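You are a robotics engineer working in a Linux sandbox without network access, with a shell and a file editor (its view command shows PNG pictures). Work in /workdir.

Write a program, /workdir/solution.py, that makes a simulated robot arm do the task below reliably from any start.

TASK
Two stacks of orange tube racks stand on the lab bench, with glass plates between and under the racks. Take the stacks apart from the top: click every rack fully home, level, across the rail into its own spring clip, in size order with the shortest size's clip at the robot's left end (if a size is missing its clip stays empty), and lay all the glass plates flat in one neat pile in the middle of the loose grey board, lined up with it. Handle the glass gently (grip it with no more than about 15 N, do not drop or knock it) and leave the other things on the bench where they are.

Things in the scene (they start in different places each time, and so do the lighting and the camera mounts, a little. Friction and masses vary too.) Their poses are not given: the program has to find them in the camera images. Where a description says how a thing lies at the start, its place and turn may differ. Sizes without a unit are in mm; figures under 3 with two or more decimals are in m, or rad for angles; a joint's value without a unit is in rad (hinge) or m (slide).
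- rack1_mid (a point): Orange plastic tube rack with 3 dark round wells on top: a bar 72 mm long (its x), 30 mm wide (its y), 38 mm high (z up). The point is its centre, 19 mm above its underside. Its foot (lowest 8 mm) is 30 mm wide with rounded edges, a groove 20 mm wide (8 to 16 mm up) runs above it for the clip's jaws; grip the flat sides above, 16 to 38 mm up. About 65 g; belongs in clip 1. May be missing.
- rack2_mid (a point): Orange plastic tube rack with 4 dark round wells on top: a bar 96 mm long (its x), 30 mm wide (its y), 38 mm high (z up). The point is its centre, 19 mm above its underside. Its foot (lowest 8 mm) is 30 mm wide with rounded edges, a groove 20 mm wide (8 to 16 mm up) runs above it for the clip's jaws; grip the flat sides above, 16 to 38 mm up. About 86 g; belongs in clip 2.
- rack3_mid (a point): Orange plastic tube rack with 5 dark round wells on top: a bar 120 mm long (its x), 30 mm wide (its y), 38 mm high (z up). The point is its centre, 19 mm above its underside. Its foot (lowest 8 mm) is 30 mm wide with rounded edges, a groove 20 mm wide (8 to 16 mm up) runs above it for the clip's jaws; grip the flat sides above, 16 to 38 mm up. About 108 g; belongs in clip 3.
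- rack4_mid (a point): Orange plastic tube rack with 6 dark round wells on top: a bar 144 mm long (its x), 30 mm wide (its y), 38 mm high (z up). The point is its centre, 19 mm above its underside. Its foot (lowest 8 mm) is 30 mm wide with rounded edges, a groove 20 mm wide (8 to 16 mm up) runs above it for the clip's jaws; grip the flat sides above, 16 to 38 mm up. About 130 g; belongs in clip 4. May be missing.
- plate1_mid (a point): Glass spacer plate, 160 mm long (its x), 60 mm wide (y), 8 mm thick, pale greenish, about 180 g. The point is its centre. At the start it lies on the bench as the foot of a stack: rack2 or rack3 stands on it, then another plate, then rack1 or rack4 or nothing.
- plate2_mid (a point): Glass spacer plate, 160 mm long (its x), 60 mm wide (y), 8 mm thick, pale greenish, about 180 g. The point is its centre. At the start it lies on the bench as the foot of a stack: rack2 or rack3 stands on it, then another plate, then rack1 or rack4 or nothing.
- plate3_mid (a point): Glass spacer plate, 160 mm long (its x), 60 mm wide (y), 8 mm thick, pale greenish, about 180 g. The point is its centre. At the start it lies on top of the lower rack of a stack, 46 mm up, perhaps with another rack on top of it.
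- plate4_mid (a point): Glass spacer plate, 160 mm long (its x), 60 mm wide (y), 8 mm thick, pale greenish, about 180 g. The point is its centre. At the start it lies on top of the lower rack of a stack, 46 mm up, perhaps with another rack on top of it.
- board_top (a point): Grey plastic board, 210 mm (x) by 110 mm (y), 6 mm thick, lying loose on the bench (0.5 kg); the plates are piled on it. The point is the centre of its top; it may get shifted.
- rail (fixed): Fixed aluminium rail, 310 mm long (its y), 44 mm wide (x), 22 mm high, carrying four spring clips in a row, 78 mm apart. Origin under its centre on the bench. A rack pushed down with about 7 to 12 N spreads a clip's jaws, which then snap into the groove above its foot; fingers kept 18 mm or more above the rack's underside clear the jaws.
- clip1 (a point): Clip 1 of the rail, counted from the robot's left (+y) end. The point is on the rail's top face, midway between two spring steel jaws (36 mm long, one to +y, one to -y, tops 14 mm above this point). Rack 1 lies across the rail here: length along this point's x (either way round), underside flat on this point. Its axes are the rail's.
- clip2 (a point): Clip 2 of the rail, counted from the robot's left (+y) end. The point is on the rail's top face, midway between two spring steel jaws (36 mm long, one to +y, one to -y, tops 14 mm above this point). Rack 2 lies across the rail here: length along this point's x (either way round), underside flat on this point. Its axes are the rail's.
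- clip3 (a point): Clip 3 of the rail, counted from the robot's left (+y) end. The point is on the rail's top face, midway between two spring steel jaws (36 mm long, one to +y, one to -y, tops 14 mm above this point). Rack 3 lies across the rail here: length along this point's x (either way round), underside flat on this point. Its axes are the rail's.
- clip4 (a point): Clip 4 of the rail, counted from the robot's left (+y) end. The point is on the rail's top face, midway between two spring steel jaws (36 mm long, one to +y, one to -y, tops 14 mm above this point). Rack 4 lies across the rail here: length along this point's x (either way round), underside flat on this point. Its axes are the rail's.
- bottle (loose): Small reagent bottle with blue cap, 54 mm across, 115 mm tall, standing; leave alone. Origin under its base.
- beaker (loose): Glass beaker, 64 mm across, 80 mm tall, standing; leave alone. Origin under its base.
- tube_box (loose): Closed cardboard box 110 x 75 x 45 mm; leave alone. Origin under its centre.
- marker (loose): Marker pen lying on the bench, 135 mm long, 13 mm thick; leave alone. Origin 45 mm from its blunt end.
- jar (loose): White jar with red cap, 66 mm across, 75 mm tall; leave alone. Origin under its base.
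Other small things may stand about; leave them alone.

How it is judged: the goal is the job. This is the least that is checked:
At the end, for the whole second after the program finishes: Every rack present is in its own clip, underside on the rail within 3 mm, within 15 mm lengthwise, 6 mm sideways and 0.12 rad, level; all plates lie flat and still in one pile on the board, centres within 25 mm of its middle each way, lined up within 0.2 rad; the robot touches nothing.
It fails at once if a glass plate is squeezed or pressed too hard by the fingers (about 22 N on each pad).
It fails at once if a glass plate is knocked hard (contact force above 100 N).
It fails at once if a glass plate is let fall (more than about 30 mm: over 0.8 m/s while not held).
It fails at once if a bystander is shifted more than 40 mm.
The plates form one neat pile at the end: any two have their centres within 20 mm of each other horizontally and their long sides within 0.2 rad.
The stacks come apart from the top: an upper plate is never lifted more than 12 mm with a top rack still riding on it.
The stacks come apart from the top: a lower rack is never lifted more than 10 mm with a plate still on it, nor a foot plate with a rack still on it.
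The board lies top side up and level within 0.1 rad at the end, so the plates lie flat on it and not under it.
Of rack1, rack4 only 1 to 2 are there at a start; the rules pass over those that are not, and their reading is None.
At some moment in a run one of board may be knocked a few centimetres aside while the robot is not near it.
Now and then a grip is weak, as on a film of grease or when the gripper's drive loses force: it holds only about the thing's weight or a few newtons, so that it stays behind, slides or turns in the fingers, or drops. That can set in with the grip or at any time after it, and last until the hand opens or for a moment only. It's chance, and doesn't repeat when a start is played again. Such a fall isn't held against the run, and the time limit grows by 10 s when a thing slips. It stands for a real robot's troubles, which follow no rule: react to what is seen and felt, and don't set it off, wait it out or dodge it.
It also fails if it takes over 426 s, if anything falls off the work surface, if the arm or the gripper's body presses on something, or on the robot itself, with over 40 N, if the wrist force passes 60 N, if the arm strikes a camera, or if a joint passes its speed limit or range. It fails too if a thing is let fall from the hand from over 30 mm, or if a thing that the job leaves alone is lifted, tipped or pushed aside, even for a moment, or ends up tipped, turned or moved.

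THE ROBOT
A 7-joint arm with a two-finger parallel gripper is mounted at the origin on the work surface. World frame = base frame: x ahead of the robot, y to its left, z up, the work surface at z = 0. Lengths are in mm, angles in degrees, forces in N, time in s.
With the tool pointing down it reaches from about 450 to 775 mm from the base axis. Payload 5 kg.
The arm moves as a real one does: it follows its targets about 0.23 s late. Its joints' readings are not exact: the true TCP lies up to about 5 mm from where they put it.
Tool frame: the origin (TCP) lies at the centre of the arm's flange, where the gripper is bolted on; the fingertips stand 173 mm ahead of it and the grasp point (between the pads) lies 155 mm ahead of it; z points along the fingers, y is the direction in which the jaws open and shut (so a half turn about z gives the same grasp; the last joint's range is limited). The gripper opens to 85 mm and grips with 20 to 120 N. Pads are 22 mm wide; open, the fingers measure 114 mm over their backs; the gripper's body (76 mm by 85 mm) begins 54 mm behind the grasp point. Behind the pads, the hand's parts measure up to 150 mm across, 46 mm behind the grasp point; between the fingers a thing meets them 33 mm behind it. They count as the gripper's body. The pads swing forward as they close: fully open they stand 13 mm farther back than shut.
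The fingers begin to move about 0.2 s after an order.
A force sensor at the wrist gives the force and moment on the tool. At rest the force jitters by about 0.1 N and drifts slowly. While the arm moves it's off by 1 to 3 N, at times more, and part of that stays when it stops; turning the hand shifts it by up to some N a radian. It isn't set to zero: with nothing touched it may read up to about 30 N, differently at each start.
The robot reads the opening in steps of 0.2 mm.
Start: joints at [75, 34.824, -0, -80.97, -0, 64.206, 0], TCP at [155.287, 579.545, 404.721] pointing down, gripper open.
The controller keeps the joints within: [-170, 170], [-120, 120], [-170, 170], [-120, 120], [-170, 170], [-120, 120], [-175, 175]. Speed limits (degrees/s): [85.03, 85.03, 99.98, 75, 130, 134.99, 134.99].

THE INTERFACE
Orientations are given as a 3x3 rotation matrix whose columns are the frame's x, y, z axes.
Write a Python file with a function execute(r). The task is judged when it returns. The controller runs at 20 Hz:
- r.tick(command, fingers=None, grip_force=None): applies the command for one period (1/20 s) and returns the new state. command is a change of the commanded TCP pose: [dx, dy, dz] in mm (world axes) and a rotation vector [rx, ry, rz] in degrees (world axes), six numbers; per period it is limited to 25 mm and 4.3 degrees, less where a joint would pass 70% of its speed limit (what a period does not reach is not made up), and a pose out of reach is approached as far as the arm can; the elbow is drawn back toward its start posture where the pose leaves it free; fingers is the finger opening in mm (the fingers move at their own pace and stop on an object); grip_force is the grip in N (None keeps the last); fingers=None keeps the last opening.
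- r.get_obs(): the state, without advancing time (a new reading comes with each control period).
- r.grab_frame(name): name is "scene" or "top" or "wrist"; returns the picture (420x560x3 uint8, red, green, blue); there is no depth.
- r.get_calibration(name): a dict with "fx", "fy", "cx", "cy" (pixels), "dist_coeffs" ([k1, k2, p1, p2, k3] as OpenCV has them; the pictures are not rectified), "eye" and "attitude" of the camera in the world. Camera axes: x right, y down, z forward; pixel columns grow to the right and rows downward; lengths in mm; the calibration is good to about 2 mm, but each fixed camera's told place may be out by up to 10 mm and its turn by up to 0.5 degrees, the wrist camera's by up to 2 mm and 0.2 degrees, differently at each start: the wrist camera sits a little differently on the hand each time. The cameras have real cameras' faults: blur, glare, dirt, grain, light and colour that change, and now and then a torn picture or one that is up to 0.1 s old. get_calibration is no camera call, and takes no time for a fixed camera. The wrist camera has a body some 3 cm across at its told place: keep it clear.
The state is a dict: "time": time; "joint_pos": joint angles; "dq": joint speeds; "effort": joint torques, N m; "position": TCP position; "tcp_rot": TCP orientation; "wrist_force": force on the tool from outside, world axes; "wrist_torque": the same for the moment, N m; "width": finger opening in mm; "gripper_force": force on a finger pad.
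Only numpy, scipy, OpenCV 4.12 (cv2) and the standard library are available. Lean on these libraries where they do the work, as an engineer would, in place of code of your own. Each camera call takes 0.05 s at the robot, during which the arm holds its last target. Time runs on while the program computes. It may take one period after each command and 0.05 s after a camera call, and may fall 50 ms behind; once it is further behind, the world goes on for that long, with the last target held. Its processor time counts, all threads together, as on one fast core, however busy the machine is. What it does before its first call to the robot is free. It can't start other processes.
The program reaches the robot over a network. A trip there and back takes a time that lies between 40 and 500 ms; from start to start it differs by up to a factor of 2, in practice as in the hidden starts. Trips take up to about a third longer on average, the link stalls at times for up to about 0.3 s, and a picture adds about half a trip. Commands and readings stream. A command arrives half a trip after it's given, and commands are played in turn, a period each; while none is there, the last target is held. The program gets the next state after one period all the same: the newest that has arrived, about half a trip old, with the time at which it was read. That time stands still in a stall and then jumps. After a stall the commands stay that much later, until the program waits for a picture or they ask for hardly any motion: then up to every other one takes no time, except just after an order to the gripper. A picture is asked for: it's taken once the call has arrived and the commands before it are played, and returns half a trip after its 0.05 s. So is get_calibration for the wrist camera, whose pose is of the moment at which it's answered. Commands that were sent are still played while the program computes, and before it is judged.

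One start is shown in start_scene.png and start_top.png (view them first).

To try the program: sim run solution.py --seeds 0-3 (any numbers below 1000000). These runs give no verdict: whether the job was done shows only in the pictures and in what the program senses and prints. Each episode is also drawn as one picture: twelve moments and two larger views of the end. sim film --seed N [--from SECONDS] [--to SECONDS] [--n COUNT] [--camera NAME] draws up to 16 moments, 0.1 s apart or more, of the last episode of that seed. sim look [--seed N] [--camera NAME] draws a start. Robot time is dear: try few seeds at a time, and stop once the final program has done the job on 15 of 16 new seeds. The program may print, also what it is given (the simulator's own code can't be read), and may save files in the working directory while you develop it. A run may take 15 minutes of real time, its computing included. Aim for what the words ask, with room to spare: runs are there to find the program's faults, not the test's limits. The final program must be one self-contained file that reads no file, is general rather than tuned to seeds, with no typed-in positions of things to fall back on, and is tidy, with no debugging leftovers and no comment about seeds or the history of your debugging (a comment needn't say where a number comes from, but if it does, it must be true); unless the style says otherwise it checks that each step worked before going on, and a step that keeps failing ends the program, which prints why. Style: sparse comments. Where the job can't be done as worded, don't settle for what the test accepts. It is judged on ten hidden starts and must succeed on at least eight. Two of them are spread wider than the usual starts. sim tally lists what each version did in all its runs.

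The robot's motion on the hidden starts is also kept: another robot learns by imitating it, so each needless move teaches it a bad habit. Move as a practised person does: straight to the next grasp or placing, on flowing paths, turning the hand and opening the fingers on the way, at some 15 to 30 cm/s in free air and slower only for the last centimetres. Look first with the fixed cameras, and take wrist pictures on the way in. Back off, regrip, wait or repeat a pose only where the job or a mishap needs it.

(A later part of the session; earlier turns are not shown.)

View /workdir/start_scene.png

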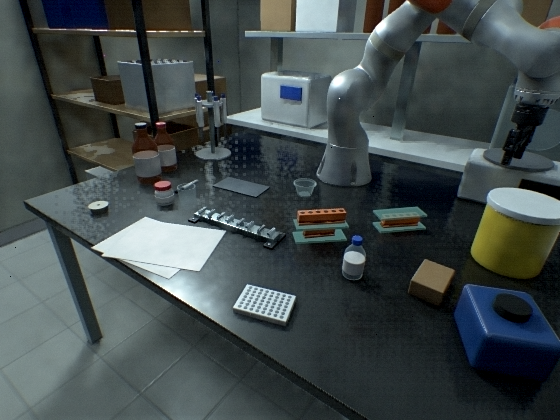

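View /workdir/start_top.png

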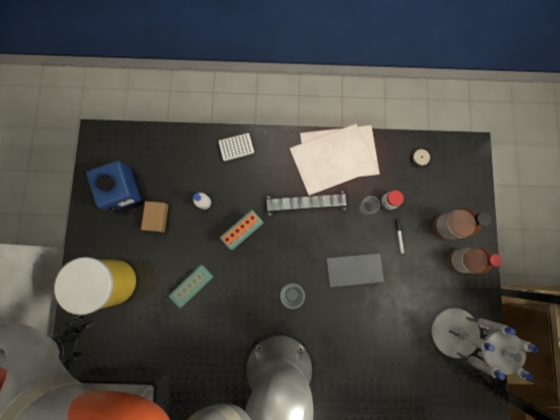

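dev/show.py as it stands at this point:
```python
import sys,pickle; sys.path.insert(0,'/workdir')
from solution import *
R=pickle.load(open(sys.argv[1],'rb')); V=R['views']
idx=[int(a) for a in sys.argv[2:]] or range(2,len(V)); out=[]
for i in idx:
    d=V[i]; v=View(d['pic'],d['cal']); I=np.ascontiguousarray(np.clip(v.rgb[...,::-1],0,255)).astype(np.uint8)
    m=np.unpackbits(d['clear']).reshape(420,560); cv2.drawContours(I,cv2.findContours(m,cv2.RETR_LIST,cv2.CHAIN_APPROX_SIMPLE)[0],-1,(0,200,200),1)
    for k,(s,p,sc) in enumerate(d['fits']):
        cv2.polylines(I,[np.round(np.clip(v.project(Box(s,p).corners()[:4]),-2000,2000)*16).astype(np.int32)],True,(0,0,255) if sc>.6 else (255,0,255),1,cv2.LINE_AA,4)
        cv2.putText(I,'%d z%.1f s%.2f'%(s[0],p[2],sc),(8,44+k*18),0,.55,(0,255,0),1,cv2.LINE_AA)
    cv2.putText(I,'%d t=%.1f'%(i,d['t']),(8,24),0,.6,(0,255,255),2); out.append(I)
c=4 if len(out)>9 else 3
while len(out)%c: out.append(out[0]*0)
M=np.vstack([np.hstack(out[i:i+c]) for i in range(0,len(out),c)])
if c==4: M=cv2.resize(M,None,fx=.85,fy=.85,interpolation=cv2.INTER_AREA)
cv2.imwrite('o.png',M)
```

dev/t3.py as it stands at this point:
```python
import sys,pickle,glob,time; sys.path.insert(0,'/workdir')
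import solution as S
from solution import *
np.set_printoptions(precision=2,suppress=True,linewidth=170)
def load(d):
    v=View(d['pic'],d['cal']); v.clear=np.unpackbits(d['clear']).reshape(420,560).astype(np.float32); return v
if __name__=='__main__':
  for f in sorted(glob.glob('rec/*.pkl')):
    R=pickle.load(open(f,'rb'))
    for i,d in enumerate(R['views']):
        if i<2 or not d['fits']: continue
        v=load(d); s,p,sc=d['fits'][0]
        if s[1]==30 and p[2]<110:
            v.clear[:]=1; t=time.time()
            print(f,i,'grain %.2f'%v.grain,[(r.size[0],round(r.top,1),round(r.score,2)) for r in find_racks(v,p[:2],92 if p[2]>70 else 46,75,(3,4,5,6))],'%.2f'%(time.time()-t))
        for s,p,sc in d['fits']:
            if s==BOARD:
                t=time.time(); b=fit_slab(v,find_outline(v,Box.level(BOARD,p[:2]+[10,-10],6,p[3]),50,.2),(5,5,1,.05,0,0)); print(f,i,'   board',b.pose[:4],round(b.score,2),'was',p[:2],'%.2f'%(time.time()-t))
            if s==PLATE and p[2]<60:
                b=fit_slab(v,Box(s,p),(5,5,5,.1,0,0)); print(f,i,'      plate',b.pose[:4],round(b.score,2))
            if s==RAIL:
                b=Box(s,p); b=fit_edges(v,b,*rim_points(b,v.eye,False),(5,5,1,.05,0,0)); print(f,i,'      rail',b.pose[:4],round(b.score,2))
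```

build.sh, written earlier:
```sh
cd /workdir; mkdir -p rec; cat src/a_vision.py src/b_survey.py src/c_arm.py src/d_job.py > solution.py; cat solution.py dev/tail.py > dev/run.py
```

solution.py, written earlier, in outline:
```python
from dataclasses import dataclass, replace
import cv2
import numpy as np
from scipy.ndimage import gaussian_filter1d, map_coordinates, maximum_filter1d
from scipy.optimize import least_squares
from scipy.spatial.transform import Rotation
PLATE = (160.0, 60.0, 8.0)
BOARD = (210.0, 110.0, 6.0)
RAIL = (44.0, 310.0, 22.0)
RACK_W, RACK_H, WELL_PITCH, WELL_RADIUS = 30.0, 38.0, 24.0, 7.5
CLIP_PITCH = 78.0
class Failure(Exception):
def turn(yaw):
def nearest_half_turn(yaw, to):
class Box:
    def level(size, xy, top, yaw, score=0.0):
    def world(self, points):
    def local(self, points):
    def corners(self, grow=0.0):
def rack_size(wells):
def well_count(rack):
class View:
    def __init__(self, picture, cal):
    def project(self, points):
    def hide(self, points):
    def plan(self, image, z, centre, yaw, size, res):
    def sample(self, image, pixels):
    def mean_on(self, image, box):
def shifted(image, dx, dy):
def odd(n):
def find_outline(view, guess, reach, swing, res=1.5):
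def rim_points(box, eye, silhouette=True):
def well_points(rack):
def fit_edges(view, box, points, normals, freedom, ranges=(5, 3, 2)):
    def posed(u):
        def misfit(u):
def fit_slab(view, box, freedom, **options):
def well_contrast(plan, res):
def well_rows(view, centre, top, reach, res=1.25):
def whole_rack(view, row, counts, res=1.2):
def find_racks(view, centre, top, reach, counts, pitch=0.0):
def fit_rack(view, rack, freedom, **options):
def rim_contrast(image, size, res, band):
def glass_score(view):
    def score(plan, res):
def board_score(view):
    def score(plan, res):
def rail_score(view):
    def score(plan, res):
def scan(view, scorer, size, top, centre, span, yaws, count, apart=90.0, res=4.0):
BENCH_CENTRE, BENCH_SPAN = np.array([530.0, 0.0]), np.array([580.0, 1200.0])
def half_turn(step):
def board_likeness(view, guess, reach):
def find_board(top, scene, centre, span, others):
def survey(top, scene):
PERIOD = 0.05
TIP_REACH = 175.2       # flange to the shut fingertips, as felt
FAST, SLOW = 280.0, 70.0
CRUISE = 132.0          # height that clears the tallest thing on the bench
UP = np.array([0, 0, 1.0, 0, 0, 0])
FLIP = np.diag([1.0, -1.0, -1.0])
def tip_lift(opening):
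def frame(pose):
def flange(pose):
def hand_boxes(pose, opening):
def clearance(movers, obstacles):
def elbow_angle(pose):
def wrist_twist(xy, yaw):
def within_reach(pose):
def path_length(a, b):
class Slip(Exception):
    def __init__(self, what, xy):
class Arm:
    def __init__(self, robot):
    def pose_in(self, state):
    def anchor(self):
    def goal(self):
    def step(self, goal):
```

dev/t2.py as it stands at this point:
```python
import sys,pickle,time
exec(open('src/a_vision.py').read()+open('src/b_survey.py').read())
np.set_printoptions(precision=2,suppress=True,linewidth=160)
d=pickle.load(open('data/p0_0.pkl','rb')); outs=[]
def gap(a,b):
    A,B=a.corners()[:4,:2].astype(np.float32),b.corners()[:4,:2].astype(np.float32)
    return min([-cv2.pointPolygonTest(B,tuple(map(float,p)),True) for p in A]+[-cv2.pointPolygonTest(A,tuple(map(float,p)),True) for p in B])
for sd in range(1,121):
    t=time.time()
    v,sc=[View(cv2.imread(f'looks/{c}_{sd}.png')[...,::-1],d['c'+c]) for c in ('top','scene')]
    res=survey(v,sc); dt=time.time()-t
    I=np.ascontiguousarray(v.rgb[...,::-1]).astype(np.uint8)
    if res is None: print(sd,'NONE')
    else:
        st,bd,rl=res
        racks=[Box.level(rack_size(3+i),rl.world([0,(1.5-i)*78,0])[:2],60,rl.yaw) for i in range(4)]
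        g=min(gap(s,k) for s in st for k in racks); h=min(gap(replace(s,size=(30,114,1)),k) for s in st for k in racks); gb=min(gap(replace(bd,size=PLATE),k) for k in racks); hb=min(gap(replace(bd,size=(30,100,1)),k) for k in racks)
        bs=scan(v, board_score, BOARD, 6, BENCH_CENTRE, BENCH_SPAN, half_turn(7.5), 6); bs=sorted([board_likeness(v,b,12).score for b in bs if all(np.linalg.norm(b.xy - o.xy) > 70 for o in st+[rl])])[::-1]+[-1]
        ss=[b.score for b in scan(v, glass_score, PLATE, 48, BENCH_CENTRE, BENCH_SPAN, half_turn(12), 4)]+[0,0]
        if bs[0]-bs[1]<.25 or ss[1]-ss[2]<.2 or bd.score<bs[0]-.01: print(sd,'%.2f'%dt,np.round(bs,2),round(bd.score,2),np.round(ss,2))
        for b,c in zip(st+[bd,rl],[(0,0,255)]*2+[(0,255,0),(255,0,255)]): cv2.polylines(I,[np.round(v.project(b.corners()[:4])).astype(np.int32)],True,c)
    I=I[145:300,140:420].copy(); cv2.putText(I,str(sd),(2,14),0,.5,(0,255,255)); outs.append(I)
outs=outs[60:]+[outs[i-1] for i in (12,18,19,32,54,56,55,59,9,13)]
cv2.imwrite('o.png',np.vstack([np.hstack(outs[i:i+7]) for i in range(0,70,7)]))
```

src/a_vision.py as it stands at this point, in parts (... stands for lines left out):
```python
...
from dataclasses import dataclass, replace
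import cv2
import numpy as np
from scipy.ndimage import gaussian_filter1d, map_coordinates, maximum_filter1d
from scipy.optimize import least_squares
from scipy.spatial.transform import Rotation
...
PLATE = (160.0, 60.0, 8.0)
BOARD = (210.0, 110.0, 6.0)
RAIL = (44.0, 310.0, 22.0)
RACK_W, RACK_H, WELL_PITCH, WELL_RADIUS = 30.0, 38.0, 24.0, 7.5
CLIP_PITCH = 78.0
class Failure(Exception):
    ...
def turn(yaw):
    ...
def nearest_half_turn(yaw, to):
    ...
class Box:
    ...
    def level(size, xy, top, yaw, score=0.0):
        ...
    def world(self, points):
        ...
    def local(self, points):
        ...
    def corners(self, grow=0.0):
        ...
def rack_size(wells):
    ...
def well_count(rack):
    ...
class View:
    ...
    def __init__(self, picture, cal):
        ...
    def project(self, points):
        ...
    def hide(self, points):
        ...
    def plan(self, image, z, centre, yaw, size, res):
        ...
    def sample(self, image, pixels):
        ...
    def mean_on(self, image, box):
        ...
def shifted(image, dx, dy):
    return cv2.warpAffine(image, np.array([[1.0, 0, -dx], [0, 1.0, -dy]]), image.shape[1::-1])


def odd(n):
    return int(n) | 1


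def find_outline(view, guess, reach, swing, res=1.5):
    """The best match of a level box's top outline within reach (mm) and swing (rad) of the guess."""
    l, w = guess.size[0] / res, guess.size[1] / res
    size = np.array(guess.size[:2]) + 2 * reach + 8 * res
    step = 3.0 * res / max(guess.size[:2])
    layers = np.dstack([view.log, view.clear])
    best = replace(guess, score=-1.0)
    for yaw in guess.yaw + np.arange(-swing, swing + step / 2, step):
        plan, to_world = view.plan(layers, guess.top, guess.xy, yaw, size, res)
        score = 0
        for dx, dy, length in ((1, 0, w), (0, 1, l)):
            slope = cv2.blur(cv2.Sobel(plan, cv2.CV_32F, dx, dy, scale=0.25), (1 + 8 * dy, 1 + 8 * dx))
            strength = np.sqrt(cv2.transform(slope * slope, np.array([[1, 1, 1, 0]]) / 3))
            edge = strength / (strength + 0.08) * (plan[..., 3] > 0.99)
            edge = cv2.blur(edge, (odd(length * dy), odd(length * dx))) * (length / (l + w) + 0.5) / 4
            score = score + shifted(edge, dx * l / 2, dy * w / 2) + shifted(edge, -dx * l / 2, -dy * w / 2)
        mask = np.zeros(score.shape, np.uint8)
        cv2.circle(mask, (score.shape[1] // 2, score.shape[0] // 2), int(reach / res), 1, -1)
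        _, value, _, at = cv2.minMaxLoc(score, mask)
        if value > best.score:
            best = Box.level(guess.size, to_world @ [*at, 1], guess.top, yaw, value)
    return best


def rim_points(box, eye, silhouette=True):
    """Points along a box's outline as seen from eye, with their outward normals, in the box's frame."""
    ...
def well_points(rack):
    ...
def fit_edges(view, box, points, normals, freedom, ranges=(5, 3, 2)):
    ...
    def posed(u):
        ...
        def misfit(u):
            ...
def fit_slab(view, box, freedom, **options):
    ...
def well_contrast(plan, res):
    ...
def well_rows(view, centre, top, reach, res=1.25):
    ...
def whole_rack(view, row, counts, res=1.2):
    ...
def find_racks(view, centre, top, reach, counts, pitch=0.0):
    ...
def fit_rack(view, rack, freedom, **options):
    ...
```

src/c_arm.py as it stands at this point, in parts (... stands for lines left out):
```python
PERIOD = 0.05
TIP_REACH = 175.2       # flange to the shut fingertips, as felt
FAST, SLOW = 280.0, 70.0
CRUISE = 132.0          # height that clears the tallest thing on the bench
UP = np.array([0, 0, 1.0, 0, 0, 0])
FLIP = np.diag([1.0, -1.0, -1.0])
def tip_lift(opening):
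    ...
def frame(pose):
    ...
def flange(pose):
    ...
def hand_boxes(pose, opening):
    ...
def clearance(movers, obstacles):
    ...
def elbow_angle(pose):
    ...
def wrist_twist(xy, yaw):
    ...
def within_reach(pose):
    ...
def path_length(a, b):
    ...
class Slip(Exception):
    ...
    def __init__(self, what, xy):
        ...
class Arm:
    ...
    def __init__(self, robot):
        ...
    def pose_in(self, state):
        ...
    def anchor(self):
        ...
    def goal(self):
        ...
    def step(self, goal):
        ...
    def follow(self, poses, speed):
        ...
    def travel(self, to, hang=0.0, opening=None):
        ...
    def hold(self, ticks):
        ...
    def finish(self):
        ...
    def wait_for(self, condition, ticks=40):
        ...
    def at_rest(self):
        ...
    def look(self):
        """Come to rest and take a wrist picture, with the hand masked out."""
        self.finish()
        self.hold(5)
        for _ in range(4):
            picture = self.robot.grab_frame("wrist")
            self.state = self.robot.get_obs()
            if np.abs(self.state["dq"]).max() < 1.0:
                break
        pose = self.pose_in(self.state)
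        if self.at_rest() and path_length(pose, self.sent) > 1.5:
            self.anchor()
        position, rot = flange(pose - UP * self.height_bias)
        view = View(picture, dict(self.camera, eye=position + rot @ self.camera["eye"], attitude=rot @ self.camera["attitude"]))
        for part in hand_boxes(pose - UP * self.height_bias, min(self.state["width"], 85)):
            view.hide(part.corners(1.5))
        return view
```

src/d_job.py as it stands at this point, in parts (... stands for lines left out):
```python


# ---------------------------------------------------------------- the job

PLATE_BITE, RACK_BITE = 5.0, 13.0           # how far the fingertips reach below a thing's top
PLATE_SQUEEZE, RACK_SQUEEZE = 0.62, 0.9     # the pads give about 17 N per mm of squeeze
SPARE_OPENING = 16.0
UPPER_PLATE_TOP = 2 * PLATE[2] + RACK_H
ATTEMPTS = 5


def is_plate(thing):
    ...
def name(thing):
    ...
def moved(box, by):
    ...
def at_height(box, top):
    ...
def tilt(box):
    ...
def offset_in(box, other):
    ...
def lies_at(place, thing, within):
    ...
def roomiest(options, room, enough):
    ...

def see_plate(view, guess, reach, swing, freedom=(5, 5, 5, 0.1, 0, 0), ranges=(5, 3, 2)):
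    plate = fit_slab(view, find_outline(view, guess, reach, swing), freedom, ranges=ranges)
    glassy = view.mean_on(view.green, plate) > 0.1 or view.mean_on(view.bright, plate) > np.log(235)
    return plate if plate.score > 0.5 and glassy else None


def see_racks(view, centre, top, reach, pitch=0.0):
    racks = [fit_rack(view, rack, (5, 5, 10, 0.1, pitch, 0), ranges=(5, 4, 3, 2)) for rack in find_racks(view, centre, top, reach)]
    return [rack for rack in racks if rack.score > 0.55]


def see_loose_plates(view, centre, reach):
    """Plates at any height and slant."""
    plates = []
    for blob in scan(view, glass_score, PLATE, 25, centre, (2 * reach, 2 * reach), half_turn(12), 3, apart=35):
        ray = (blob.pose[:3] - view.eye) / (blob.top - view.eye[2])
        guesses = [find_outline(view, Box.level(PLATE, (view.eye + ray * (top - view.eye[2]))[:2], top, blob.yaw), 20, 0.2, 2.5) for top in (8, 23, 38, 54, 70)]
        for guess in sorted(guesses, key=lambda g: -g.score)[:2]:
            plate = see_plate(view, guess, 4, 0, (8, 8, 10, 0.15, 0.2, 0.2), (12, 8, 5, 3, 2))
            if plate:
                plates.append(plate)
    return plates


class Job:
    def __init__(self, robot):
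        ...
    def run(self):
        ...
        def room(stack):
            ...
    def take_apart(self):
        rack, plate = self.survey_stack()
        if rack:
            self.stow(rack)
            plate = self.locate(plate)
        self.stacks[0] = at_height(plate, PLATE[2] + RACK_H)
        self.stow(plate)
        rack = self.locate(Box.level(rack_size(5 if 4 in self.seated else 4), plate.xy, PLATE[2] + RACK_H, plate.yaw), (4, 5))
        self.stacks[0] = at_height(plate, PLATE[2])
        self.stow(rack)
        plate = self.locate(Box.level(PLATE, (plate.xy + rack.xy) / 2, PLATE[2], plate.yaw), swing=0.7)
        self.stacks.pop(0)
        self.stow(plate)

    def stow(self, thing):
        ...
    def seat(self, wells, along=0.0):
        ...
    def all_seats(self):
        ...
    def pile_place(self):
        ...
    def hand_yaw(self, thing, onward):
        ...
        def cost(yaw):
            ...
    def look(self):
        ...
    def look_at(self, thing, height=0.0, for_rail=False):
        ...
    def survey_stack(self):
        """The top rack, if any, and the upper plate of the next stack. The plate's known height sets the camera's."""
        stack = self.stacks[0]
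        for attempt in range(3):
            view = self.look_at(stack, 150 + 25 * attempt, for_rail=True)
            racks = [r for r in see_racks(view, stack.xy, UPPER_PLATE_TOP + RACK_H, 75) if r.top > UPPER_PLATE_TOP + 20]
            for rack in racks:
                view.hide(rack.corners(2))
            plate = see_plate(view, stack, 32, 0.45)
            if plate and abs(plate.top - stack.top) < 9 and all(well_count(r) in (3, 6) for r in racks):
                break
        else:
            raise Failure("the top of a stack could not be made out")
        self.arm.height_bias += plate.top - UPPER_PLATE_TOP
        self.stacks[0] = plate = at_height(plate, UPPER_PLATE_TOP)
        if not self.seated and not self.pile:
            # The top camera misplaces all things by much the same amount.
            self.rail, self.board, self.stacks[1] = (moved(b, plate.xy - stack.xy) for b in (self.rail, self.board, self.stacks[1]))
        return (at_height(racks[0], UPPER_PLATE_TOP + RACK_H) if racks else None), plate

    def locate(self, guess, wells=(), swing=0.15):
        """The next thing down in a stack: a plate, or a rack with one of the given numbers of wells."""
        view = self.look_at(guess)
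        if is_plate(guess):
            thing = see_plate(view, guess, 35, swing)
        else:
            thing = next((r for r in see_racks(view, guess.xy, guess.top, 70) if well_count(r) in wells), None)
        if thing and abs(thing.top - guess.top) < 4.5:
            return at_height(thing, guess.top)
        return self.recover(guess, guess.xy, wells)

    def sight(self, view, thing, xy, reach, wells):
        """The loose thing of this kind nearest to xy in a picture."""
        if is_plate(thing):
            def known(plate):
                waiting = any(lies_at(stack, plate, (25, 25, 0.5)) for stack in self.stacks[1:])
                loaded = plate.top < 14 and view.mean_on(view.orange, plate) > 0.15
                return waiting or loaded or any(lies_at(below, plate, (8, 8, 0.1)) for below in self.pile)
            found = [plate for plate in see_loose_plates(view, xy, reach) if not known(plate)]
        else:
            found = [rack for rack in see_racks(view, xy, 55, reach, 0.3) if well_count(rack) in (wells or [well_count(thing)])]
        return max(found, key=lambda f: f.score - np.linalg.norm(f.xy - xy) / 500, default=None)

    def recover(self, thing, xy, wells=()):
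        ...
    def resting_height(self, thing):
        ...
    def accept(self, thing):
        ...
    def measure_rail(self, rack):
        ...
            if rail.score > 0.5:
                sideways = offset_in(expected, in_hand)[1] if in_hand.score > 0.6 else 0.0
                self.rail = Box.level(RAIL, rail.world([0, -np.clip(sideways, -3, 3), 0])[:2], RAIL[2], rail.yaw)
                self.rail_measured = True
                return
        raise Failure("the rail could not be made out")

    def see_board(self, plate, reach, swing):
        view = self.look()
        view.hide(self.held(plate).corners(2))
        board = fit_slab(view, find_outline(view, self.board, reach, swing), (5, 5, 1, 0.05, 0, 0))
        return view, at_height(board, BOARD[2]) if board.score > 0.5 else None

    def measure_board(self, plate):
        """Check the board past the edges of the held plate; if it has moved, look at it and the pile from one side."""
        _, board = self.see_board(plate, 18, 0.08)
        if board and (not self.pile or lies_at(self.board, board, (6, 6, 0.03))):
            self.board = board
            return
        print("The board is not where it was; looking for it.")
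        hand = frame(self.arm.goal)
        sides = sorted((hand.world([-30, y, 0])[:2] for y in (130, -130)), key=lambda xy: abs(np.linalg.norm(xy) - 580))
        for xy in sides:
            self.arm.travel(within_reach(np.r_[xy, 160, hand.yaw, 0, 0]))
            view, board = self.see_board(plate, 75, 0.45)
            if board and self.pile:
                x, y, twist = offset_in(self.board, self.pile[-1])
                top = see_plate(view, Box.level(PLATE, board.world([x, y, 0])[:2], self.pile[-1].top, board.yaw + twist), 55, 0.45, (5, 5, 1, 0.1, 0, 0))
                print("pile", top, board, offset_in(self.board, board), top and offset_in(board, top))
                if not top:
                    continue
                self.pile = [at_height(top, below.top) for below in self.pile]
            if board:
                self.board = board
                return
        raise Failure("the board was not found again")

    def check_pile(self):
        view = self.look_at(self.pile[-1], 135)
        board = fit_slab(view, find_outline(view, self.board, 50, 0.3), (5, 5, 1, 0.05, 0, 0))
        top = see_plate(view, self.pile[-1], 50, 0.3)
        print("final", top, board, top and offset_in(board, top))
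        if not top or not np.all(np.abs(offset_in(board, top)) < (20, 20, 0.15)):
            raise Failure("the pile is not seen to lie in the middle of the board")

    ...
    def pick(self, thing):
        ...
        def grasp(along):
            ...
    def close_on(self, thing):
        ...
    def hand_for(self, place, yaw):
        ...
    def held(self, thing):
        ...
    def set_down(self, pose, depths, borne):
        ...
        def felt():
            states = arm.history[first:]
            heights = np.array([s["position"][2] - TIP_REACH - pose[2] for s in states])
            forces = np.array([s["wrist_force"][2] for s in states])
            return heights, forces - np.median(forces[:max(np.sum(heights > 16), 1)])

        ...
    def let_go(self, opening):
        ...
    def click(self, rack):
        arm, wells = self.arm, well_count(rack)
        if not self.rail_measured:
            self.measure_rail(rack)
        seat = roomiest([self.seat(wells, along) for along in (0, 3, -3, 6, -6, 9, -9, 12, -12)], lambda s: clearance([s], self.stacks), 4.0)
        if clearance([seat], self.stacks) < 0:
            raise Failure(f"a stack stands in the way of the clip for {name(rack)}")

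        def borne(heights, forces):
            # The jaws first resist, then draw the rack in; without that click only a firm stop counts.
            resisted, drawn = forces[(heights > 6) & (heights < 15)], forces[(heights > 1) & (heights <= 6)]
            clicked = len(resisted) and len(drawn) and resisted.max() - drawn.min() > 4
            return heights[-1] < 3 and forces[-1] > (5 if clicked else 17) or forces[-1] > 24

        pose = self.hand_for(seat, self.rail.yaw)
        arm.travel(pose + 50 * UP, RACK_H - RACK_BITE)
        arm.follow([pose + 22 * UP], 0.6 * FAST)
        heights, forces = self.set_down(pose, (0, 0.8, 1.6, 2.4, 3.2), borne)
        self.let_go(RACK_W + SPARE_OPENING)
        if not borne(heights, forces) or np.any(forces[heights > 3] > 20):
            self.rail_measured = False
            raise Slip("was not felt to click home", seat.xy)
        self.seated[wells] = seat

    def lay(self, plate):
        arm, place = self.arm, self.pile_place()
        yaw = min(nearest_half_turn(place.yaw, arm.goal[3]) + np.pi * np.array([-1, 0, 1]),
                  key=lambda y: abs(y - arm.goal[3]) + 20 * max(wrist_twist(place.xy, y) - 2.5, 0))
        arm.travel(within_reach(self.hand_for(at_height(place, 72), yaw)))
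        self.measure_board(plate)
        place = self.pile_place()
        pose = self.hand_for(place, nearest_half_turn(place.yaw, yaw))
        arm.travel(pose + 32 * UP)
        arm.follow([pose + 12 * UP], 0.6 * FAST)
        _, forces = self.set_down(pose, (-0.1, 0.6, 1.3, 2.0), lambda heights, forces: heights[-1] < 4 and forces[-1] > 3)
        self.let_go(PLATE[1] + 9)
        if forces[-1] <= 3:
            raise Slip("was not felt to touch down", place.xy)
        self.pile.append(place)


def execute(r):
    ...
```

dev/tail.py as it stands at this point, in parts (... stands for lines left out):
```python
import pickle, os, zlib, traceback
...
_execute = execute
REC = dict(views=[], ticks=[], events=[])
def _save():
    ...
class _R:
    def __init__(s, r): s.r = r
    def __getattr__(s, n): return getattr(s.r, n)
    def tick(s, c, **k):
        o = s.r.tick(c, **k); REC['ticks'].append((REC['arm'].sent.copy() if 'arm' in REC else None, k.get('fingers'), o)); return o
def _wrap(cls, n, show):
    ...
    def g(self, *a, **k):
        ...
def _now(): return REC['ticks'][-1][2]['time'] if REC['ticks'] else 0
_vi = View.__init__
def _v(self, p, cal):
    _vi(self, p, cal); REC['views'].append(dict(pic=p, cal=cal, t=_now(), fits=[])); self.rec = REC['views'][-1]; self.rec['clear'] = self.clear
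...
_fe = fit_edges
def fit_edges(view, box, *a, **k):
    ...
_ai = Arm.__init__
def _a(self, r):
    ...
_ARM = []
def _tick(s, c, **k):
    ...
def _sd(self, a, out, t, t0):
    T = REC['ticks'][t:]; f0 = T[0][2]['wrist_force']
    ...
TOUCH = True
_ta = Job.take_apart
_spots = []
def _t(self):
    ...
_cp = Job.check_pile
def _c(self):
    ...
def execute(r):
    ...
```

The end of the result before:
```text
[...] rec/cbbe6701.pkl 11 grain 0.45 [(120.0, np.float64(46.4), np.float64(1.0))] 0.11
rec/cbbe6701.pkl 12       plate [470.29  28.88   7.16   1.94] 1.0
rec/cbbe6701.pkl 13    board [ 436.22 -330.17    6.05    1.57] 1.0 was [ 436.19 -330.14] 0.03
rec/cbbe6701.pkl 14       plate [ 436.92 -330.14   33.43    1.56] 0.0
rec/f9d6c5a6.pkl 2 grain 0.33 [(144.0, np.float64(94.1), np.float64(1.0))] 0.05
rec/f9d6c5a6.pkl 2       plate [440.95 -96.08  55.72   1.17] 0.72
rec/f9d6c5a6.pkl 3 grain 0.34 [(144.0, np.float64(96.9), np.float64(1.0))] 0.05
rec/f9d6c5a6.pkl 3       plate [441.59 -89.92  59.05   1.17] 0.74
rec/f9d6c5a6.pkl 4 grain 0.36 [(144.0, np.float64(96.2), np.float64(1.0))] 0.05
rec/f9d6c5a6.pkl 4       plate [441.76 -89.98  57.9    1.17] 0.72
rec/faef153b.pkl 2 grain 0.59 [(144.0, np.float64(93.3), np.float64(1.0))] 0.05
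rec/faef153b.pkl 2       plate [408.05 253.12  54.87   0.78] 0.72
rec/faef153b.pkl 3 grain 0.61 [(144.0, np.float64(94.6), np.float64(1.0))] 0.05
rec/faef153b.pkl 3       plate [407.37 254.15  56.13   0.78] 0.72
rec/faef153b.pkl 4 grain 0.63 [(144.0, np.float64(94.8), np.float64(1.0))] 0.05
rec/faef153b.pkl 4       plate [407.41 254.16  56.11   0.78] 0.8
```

```bash
cd /workdir; cat > dev/t4.py <<'E'
import sys,pickle,glob; sys.path.insert(0,'/workdir')
from solution import *
np.set_printoptions(precision=2,suppress=True,linewidth=170)
R=pickle.load(open('rec/a47b58aa.pkl','rb')); T=R['ticks']
for d in R['views'][2:5]:
    k=max(i for i,t in enumerate(T) if t[2]['time']<=d['t'])
    print('view',d['t'],d['cal']['eye'],d['fits'])
    for t in T[k-8:k+5]: print('  %.2f'%t[2]['time'],t[0][:4],t[3][:4]-t[0][:4],np.abs(t[2]['dq']).max().round(2))
E
python dev/t4.py;  python dev/show.py rec/a47b58aa.pkl 2 3 4; cp o.png o1.png; python dev/show.py rec/03825791.pkl 11 16 18;  python -c "
import cv2,numpy as np
cv2.imwrite('o.png',np.vstack([cv2.imread(f) for f in ('o1.png','o.png')]))"
```

View /workdir/o.png

```text
view 4.0917 [385.48 359.07 295.21] [((72.0, 30.0, 38.0), array([328.73, 321.02,  93.39,   0.73,   0.  ,   0.  ]), np.float64(1.0)), ((160.0, 60.0, 8.0), array([332.26, 327.97,  54.62,   0.62,   0.  ,   0.  ]), np.float64(1.0))]
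  3.67 [328.91 319.88 151.31   0.72] [-91.67 139.13  41.68   0.31] 23.86
  3.73 [330.84 316.99 150.44   0.72] [-86.82 131.88  39.48   0.3 ] 22.82
  3.77 [331.64 315.8  150.08   0.71] [-80.82 122.93  36.79   0.28] 21.83
  3.86 [331.82 315.53 150.     0.71] [-69.67 106.28  31.76   0.24] 20.1
  3.91 [331.82 315.53 150.     0.71] [-62.88  96.12  28.7    0.22] 19.77
  3.96 [331.82 315.53 150.     0.71] [-56.1   85.96  25.64   0.19] 20.29
  3.99 [331.82 315.53 150.     0.71] [-51.57  79.2   23.6    0.18] 20.66
  4.04 [331.82 315.53 150.     0.71] [-44.96  69.25  20.61   0.16] 20.37
  4.09 [331.82 315.53 150.     0.71] [-38.44  59.48  17.67   0.13] 20.73
  5.00 [331.8  315.56 149.77   0.71] [-0.01  0.02  0.25  0.  ] 0.33
  5.03 [331.72 315.71 148.72   0.71] [ 0.09 -0.17  1.29 -0.  ] 0.24
  5.07 [331.52 316.06 146.19   0.71] [ 0.3  -0.53  3.82 -0.  ] 0.26
  5.12 [331.17 316.68 141.75   0.72] [ 0.63 -1.14  8.26 -0.  ] 0.17
view 9.3083 [683.67  68.31 269.5 ] [((72.0, 30.0, 38.0), array([613.29,  65.78, 137.2 ,   0.06,   0.05,   0.  ]), np.float64(0.7391304347826086)), ((44.0, 310.0, 22.0), array([622.93, -30.65,  22.  ,   0.08,   0.  ,   0.  ]), np.float64(0.7368421052631579))]
  8.90 [611.65  69.64 129.19   0.06] [-119.98  108.24   27.86    0.28] 24.11
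  8.95 [613.63  67.87 126.41   0.06] [-112.21  101.34   30.64    0.27] 23.82
  9.00 [614.45  67.15 125.26   0.05] [-103.28   93.4    31.81    0.24] 24.73
  9.04 [614.62  66.99 125.     0.05] [-95.31  86.34  32.08   0.23] 25.62
  9.09 [614.62  66.99 125.     0.05] [-85.55  77.67  32.09   0.2 ] 26.73
  9.14 [614.62  66.99 125.     0.05] [-75.79  69.    32.05   0.18] 27.74
  9.22 [614.62  66.99 125.     0.05] [-61.25  56.08  31.6    0.15] 28.56
  9.27 [614.62  66.99 125.     0.05] [-51.74  47.63  30.63   0.12] 28.46
  9.31 [614.62  66.99 125.     0.05] [-44.02  40.76  29.16   0.11] 27.7
  10.79 [614.61  67.16 124.75   0.05] [-0.01 -0.18  0.23 -0.  ] 0.04
  10.92 [614.56  67.95 123.63   0.06] [ 0.03 -0.96  1.34 -0.  ] 0.04
  10.97 [614.42  69.86 120.93   0.06] [ 0.17 -2.87  4.05 -0.  ] 0.05
  11.03 [614.19  73.03 116.24   0.06] [ 0.41 -6.05  8.74 -0.01] 0.05
view 15.325 [380.47 358.83 268.63] [((160.0, 60.0, 8.0), array([327.86, 331.58,  53.61,   0.63,   0.  ,   0.  ]), np.float64(1.0))]
  14.95 [326.49 317.78 125.94   0.61] [ 137.82 -109.32    6.07   -0.25] 20.91
  14.96 [323.81 319.94 124.76   0.62] [ 138.8  -110.12    7.26   -0.26] 21.01
  14.98 [322.72 320.81 124.16   0.62] [ 134.84 -106.92    7.88   -0.25] 21.24
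  15.03 [322.49 321.   124.     0.62] [124.93 -98.96   8.04  -0.23] 21.75
  15.08 [322.49 321.   124.     0.62] [114.8  -90.79   8.03  -0.21] 22.3
  15.18 [322.49 321.   124.     0.62] [ 94.53 -74.49   8.04  -0.17] 23.21
  15.23 [322.49 321.   124.     0.62] [ 84.4  -66.34   8.03  -0.16] 23.56
  15.28 [322.49 321.   124.     0.62] [ 75.97 -59.55   8.03  -0.14] 23.87
  15.32 [322.49 321.   124.     0.62] [ 65.85 -51.41   7.98  -0.12] 24.33
  16.10 [322.52 321.07 123.74   0.62] [ 0.18 -0.23  0.32 -0.  ] 0.45
  16.15 [322.66 321.35 122.55   0.62] [-0.05 -0.46  1.49 -0.  ] 0.27
  16.21 [323.01 322.04 119.67   0.62] [-0.46 -1.09  4.36 -0.  ] 0.19
  16.26 [323.63 323.25 114.62   0.62] [-1.12 -2.28  9.39 -0.  ] 0.13
```

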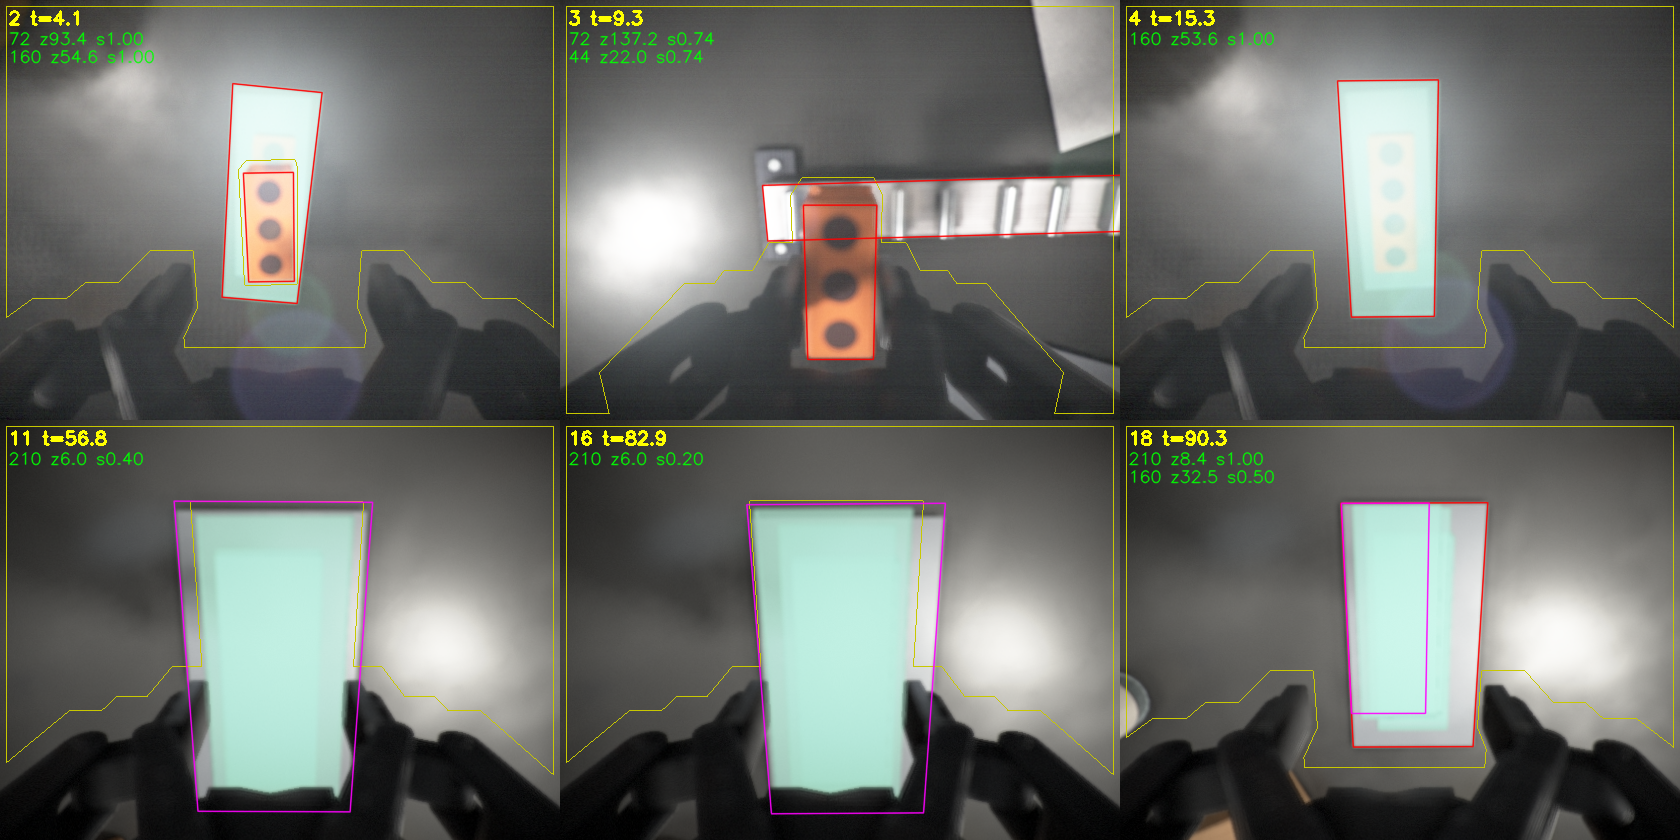

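```bash
cd /workdir; python - <<'E'
def sub(f,a,b):
    s=open(f).read(); assert a in s,a; open(f,'w').write(s.replace(a,b))
def between(f,a,b,new):
    s=open(f).read(); i=s.index(a); j=s.index(b,i); open(f,'w').write(s[:i]+new+s[j:])
A='src/a_vision.py'; C='src/c_arm.py'; D='src/d_job.py'
between(A,'def find_outline(','        mask = np.zeros(score','''def find_outline(view, guess, reach, swing, res=1.5):
    """The best match of a level box's top outline within reach (mm) and swing (rad) of the guess."""
    l, w = guess.size[0] / res, guess.size[1] / res
    size = np.array(guess.size[:2]) + 2 * reach + 8 * res
    step = 3.0 * res / max(guess.size[:2])
    layers = np.dstack([view.log, view.clear])
    best = replace(guess, score=-1.0)
    for yaw in guess.yaw + step * np.arange(-round(swing / step), round(swing / step) + 1):
        plan, to_world = view.plan(layers, guess.top, guess.xy, yaw, size, res)
        score = 0
        for dx, dy, length in ((1, 0, w), (0, 1, l)):
            slope = cv2.blur(cv2.Sobel(plan, cv2.CV_32F, dx, dy, scale=0.25), (1 + 8 * dy, 1 + 8 * dx))
            strength = np.sqrt(cv2.transform(slope * slope, np.array([[1, 1, 1, 0]]) / 3))
            for sign in (1, -1):
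                edge = strength / (strength + 0.08)
                if guess.size == PLATE:
                    greener_inside = np.maximum(sign * (slope[..., 0] - slope[..., 1]), 0)
                    edge = 0.6 * edge + 0.4 * greener_inside / (greener_inside + 0.02)
                edge = cv2.blur(edge * (plan[..., 3] > 0.99), (odd(length * dy), odd(length * dx)))
                score = score + shifted(edge, sign * dx * l / 2, sign * dy * w / 2) * (length / (l + w) + 0.5) / 4
''')
between(C,'        self.hold(5)\n','        position, rot = flange(pose - UP','''        self.hold(8)
        for _ in range(4):
            picture = self.robot.grab_frame("wrist")
            self.state = self.robot.get_obs()
            pose = self.pose_in(self.state)
            if path_length(pose, self.sent) < 0.3:
                break
        else:
            self.anchor()
''')
between(D,'def see_racks(','def see_loose','')
sub(D,"[r for r in see_racks(view, stack.xy, UPPER_PLATE_TOP + RACK_H, 75) if r.top > UPPER_PLATE_TOP + 20]","[r for r in find_racks(view, stack.xy, UPPER_PLATE_TOP + RACK_H, 75, (3, 6)) if r.top > UPPER_PLATE_TOP + 20]")
sub(D," and all(well_count(r) in (3, 6) for r in racks)"," and (racks or view.mean_on(view.orange, plate) < 0.12)")
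sub(D,"next((r for r in see_racks(view, guess.xy, guess.top, 70) if well_count(r) in wells), None)","next(iter(find_racks(view, guess.xy, guess.top, 70, wells)), None)")
sub(D,"[rack for rack in see_racks(view, xy, 55, reach, 0.3) if well_count(rack) in (wells or [well_count(thing)])]","[rack for rack in find_racks(view, xy, 55, reach, range(3, 7), 0.3) if well_count(rack) in (wells or [well_count(thing)])]")
sub(D,"rack = self.locate(Box.level(rack_size(5 if 4 in self.seated else 4), plate.xy, PLATE[2] + RACK_H, plate.yaw), (4, 5))","wells = [count for count in (4, 5) if count not in self.seated]\n        rack = self.locate(Box.level(rack_size(wells[0]), plate.xy, PLATE[2] + RACK_H, plate.yaw), wells)")
sub(D,'''< 4.5:
            return at_height(thing, guess.top)''','''< 5.5:
            if is_plate(thing):
                self.arm.height_bias += 0.5 * (thing.top - guess.top)
            return at_height(thing, guess.top)''')
sub(D,"0.62, 0.9     # the pads give about 17 N per mm of squeeze","0.62, 0.7     # the pads give about 17 N per mm of squeeze")
sub(D,"(0, 0.8, 1.6, 2.4, 3.2)","(-0.3, 0.5, 1.3, 2.1, 2.9)")
between(D,'    def see_board(','    def check_pile','''    def measure_board(self, plate):
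        """Find the board past the edges of the held plate or, failing that, from one side. The pile rides with it."""
        hand = frame(self.arm.goal)
        sides = sorted((hand.world([-45, y, 0])[:2] for y in (130, -130)), key=lambda xy: abs(np.linalg.norm(xy) - 580))
        for side in (None, *sides):
            if side is not None:
                self.arm.travel(within_reach(np.r_[side, 160, hand.yaw, 0, 0]))
            view = self.look()
            view.hide(self.held(plate).corners(2))
            board = find_outline(view, self.board, 60, 0.2 if side is None else 0.45)
            board = fit_slab(view, board, (5, 5, 1, 0.05, 0, 0), ranges=(4, 3, 2))
            print("   board", board.score, offset_in(self.board, board))
            if board.score > 0.65:
                for i, below in enumerate(self.pile):
                    x, y, twist = offset_in(self.board, below)
                    self.pile[i] = Box.level(PLATE, board.world([x, y, 0])[:2], below.top, board.yaw + twist)
                self.board = at_height(board, BOARD[2])
                return
        raise Failure("the board was not found again")

''')
between(D,'''        arm.travel(within_reach(self.hand_for(at_height(place, 72)''','''        _, forces = self.set_down''','''        hovers = [self.hand_for(at_height(place, top), yaw) + np.r_[18 * turn(yaw)[:, 0], 0, 0, 0, 0] for top in (max(54, place.top + 22), 76)]
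        hover = roomiest(hovers, lambda pose: clearance([Box((170, 100, 4), pose + 7 * UP)], [*self.seated.values(), *self.stacks]), 5.0)
        arm.travel(within_reach(hover))
        self.measure_board(plate)
        place = self.pile_place()
        pose = self.hand_for(place, nearest_half_turn(place.yaw, yaw))
        if np.linalg.norm(pose[:2] - arm.goal[:2]) > 60:
            arm.travel(pose + 32 * UP)
        arm.follow([pose + 10 * UP], 0.6 * FAST)
''')
sub(D,"forces - np.median(forces[:max(np.sum(heights > 16), 1)])","forces - np.median(forces[:max(np.sum(heights > 16), 1)])")
sub(D,"top = see_plate(view, self.pile[-1], 50, 0.3)","top = see_plate(view, self.pile[-1], 14, 0.1, (5, 5, 1, 0.1, 0, 0))")
sub(D,'''        if not top or not np.all(np.abs(offset_in(board, top)) < (20, 20, 0.15)):
            raise Failure("the pile is not seen to lie in the middle of the board")
''','')
sub('dev/tail.py',"REC['views'].append(dict(pic=p,","REC['views'].append(dict(n=len(REC['ticks']), pic=p,")
sub('dev/tail.py',"    def tick(s, c, **k):\n        o = s.r.tick(c, **k); REC['ticks'].append((REC['arm']","    def grab_frame(s, n):\n        REC['grabs'] = REC.get('grabs', 0) + 1; return s.r.grab_frame(n)\n    def tick(s, c, **k):\n        o = s.r.tick(c, **k); REC['ticks'].append((REC['arm']")
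sub('dev/tail.py',"        _save()\n","        _save(); print('grabs', REC['grabs'], 'views', len(REC['views']))\n")
E
sh dev/build.sh; python dev/t3.py | grep -c .; sim run dev/run.py --seeds 8,9,11,18
```

```text
59
seed 8: stopped at 86.15 s: the force at the wrist passed 60 N (86.15 s, 1.27 s of it while the program computed)
  peaks (forces smoothed over 0.04 s; joint_speed as a share of its limit): {'wrist_N': 60.12, 'joint_speed': 0.55}
  printed:
    rec/f9d6c5a6.pkl
    8.7 grip rack 4 [443.29 -88.96  92.     1.22  -0.    -0.  ] w 29.8 pad 8.1 dF [-1.04 -0.2   9.63] bias 1.5
      13.9 set_down h 1.21 cmd 0.3 F 12.1 pad 16.2 jaws 6.3 -2.6 side 4.5
    19.2 grip a plate [440.76 -89.72  54.     1.17   0.     0.  ] w 59.7 pad 10.1 dF [-1.34  0.27 10.21] bias 2.1
       board 1.0 [ 5.85  4.49 -0.  ]
      24.6 set_down h 1.23 cmd 0.1 F 8.3 pad 11.4 jaws -0.3 -0.7 side 0.5
    31.4 grip rack 2 [438.68 -94.76  46.     1.2   -0.    -0.  ] w 29.8 pad 12.5 dF [-2.19 -0.85 14.58] bias 2.1
      35.0 set_down h 1.32 cmd 0.3 F 10.7 pad 16.0 jaws 6.7 -3.0 side 7.4
    40.5 grip a plate [438.43 -90.89   8.     1.2    0.     0.  ] w 59.8 pad 5.1 dF [-0.48  0.38  8.06] bias 2.2
       board 1.0 [16.88 -6.96  0.  ]
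      46.0 set_down h 1.13 cmd 0.1 F 14.2 pad 11.8 jaws -0.4 -0.3 side 2.0
    53.4 grip a plate [ 337.85 -388.45   54.      1.15    0.      0.  ] w 59.7 pad 10.8 dF [-1.41  0.96  8.39] bias 4.1
       board 1.0 [ 0.21 -0.18 -0.  ]
      60.0 set_down h 0.81 cmd 0.1 F 11.1 pad 11.9 jaws 0.2 -0.3 side 0.5
    67.2 grip rack 3 [ 337.79 -385.48   46.      1.13   -0.     -0.  ] w 29.8 pad 8.4 dF [-1.74  1.47 11.42] bias 4.1
      71.4 set_down h 1.13 cmd 0.3 F 9.0 pad 15.9 jaws 6.7 -2.5 side 6.6
    77.6 grip a plate [ 337.68 -386.81    8.      1.16    0.      0.  ] w 59.7 pad 10.3 dF [-1.2   1.4  10.14] bias 4.0
       board 1.0 [-0.29  0.21 -0.  ]
    grabs 18 views 14
seed 9: ran (59.69 s, 1.52 s of it while the program computed)
  peaks (forces smoothed over 0.04 s; joint_speed as a share of its limit): {'wrist_N': 20.59, 'joint_speed': 0.53}
  printed:
    rec/a47b58aa.pkl
    7.0 grip rack 1 [328.03 322.23  92.     0.73   0.     0.  ] w 29.8 pad 8.2 dF [-1.1  -1.7  10.09] bias 0.9
      12.3 set_down h 0.92 cmd 0.3 F 11.1 pad 16.1 jaws 7.7 -2.5 side 1.6
    17.6 grip a plate [329.46 330.52  54.     0.63   0.     0.  ] w 59.7 pad 8.5 dF [-0.69 -1.28 11.43] bias 0.8
       board 0.13636363636363635 [27.54 -5.83  0.01]
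       board 1.0 [-18.77  -5.4    0.01]
      26.2 set_down h 0.28 cmd 0.1 F 9.7 pad 11.6 jaws -0.4 -0.5 side 1.4
    32.3 grip rack 2 [331.5  328.68  46.     0.64  -0.    -0.  ] w 29.6 pad 14.9 dF [-1.11 -1.32  7.5 ] bias 0.8
      36.3 set_down h 0.92 cmd 0.3 F 8.4 pad 15.8 jaws 7.5 -2.2 side 2.3
    42.2 grip a plate [328.2  329.07   8.     0.67   0.     0.  ] w 59.7 pad 10.1 dF [-1.87 -2.16 14.41] bias 0.6
       board 0.0 [32.99 11.45 -0.  ]
       board 1.0 [-21.46  12.31   0.  ]
      51.0 set_down h 0.52 cmd 0.1 F 4.3 pad 11.0 jaws -0.8 -1.0 side 1.4
    Stopped: the top of a stack could not be made out.
    grabs 14 views 14
seed 11: ran (104.1 s, 1.93 s of it while the program computed)
  peaks (forces smoothed over 0.04 s; joint_speed as a share of its limit): {'wrist_N': 38.47, 'joint_speed': 0.6}
  printed:
    rec/faef153b.pkl
    6.6 grip rack 4 [403.24 250.25  92.     0.7   -0.    -0.  ] w 29.6 pad 14.7 dF [-1.64 -1.38  9.81] bias 1.7
      12.2 set_down h 1.24 cmd 0.3 F 5.1 pad 15.7 jaws 6.1 -3.4 side 1.7
    18.2 grip a plate [406.94 254.49  54.     0.78   0.     0.  ] w 59.8 pad 5.0 dF [-0.43 -0.97  4.97] bias 1.7
       board 0.0 [27.58  1.85  0.01]
       board 1.0 [-18.65   0.92   0.02]
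      26.7 set_down h 0.69 cmd 0.1 F 3.7 pad 11.2 jaws -0.7 -0.6 side 1.8
    33.2 grip rack 3 [407.54 252.3   46.     0.75  -0.    -0.  ] w 29.6 pad 14.1 dF [-0.99 -1.74 11.66] bias 1.7
      37.5 set_down h 1.25 cmd 0.3 F 11.3 pad 16.2 jaws 5.5 -2.8 side 2.1
    43.4 grip a plate [407.76 253.15   8.     0.74   0.     0.  ] w 59.7 pad 10.2 dF [-1.78 -1.41 12.77] bias 1.4
       board 1.0 [14.53  6.46  0.  ]
      49.0 set_down h 0.73 cmd 0.1 F 6.2 pad 11.3 jaws -0.1 -0.1 side 0.8
    54.6 grip rack 1 [538.46 -71.82  92.    -0.01  -0.    -0.  ] w 29.8 pad 12.3 dF [-1.45  0.09  8.34] bias 0.8
      57.7 set_down h 0.74 cmd 0.3 F 5.4 pad 15.7 jaws 4.8 -3.8 side 3.9
    62.7 grip a plate [535.98 -68.29  54.    -0.01   0.     0.  ] w 59.8 pad 5.7 dF [-1.43  1.15  8.7 ] bias 0.7
       board 0.4444444444444444 [0.09 2.8  0.  ]
       board 0.8765432098765432 [ 2.51  1.   -0.  ]
      70.6 set_down h 0.70 cmd 0.1 F 4.6 pad 11.5 jaws -0.8 -0.9 side 1.9
    76.0 grip rack 2 [543.03 -69.17  46.    -0.    -0.    -0.  ] w 29.6 pad 14.7 dF [-1.79  0.66  6.7 ] bias 0.7
      78.9 set_down h 0.97 cmd 0.3 F 6.8 pad 15.7 jaws 5.7 -3.7 side 2.8
    83.6 grip a plate [539.17 -70.17   8.     0.03   0.     0.  ] w 59.8 pad 5.3 dF [-0.8   1.03  8.2 ] bias 0.7
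       board 0.5714285714285714 [ 0.62 -0.92  0.  ]
       board 1.0 [-2.04  1.02  0.  ]
      91.4 set_down h 0.41 cmd 0.1 F 6.8 pad 11.6 jaws -0.5 -0.8 side 1.3
    final Box(size=(160.0, 60.0, 8.0), pose=array([ 497.39, -287.87,   38.24,    1.59,    0.  ,    0.  ]), score=np.float64(0.98)) Box(size=(210.0, 110.0, 6.0), pose=array([ 498.17, -287.58,    7.71,    1.59,    0.  ,    0.  ]), score=np.float64(1.0)) [-0.28  0.78  0.  ]
    TOUCH r 542 level 0.1 bias 0.7
    grabs 21 views 19
seed 18: ran (103.11 s, 1.38 s of it while the program computed)
  peaks (forces smoothed over 0.04 s; joint_speed as a share of its limit): {'wrist_N': 45.01, 'joint_speed': 0.57}
  printed:
    rec/23b01c57.pkl
    9.4 grip rack 4 [678.85 131.11  92.    -0.81   0.     0.  ] w 29.6 pad 14.9 dF [-0.79 -0.19  5.02] bias 3.4
      16.8 set_down h -0.80 cmd -2.1 F 26.4 pad 18.2 jaws 7.5 -2.4 side 2.5
    21.9 grip a plate [678.56 132.64  54.    -0.36  -0.    -0.  ] w 59.7 pad 10.2 dF [-1.37 -0.19  6.9 ] bias 3.2
       board 0.8888888888888888 [-11.25 -39.43  -0.  ]
      29.8 set_down h -0.10 cmd -0.6 F 3.1 pad 11.9 jaws -0.8 -0.9 side 0.5
    36.2 grip rack 3 [674.85 133.34  46.    -0.7   -0.    -0.  ] w 29.6 pad 15.2 dF [-0.66 -0.23  4.59] bias 3.2
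      42.0 set_down h -0.42 cmd -0.5 F 5.3 pad 15.7 jaws 6.6 -2.6 side 1.2
    47.3 grip a plate [677.72 133.27   8.    -0.37  -0.    -0.  ] w 59.7 pad 8.8 dF [-2.8  -0.16  8.72] bias 3.1
       board 0.9736842105263158 [-0.38 -0.17  0.  ]
      55.1 set_down h -0.10 cmd -0.6 F 5.0 pad 12.0 jaws -0.1 -0.5 side 0.5
    61.9 grip a plate [396.02 279.52  54.    -0.7   -0.    -0.  ] w 59.7 pad 9.7 dF [-1.44 -1.38 12.09] bias 2.7
       board 0.9736842105263158 [-0.03 -0.12 -0.  ]
      67.8 set_down h 0.82 cmd 0.1 F 6.9 pad 11.4 jaws -0.0 -0.1 side 0.7
    74.5 grip rack 2 [394.48 281.8   46.    -0.41  -0.    -0.  ] w 29.8 pad 12.3 dF [-1.93 -0.76 11.59] bias 2.7
      78.0 set_down h 0.56 cmd 0.3 F 7.6 pad 15.7 jaws 6.8 -2.9 side 2.5
    83.6 grip a plate [397.08 282.11   8.    -0.75  -0.    -0.  ] w 59.7 pad 10.7 dF [-2.08 -1.14  9.83] bias 2.9
       board 0.9736842105263158 [-0.01 -0.06 -0.  ]
      89.5 set_down h 0.73 cmd 0.1 F 13.3 pad 11.9 jaws 0.2 -0.4 side 0.9
    final Box(size=(160.0, 60.0, 8.0), pose=array([ 533.  , -240.52,   39.45,    1.7 ,    0.  ,    0.  ]), score=np.float64(1.0)) Box(size=(210.0, 110.0, 6.0), pose=array([ 533.73, -239.58,    6.63,    1.7 ,    0.  ,    0.  ]), score=np.float64(1.0)) [-0.84  0.85  0.  ]
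    TOUCH r 676 level 0.5 bias 2.9
    grabs 15 views 15
seed 8 drawn, picture: /workdir/pics/film_16_8.png
seed 9 drawn, picture: /workdir/pics/film_16_9.png
seed 11 drawn, picture: /workdir/pics/film_16_11.png
seed 18 drawn, picture: /workdir/pics/film_16_18.png
4 run
```

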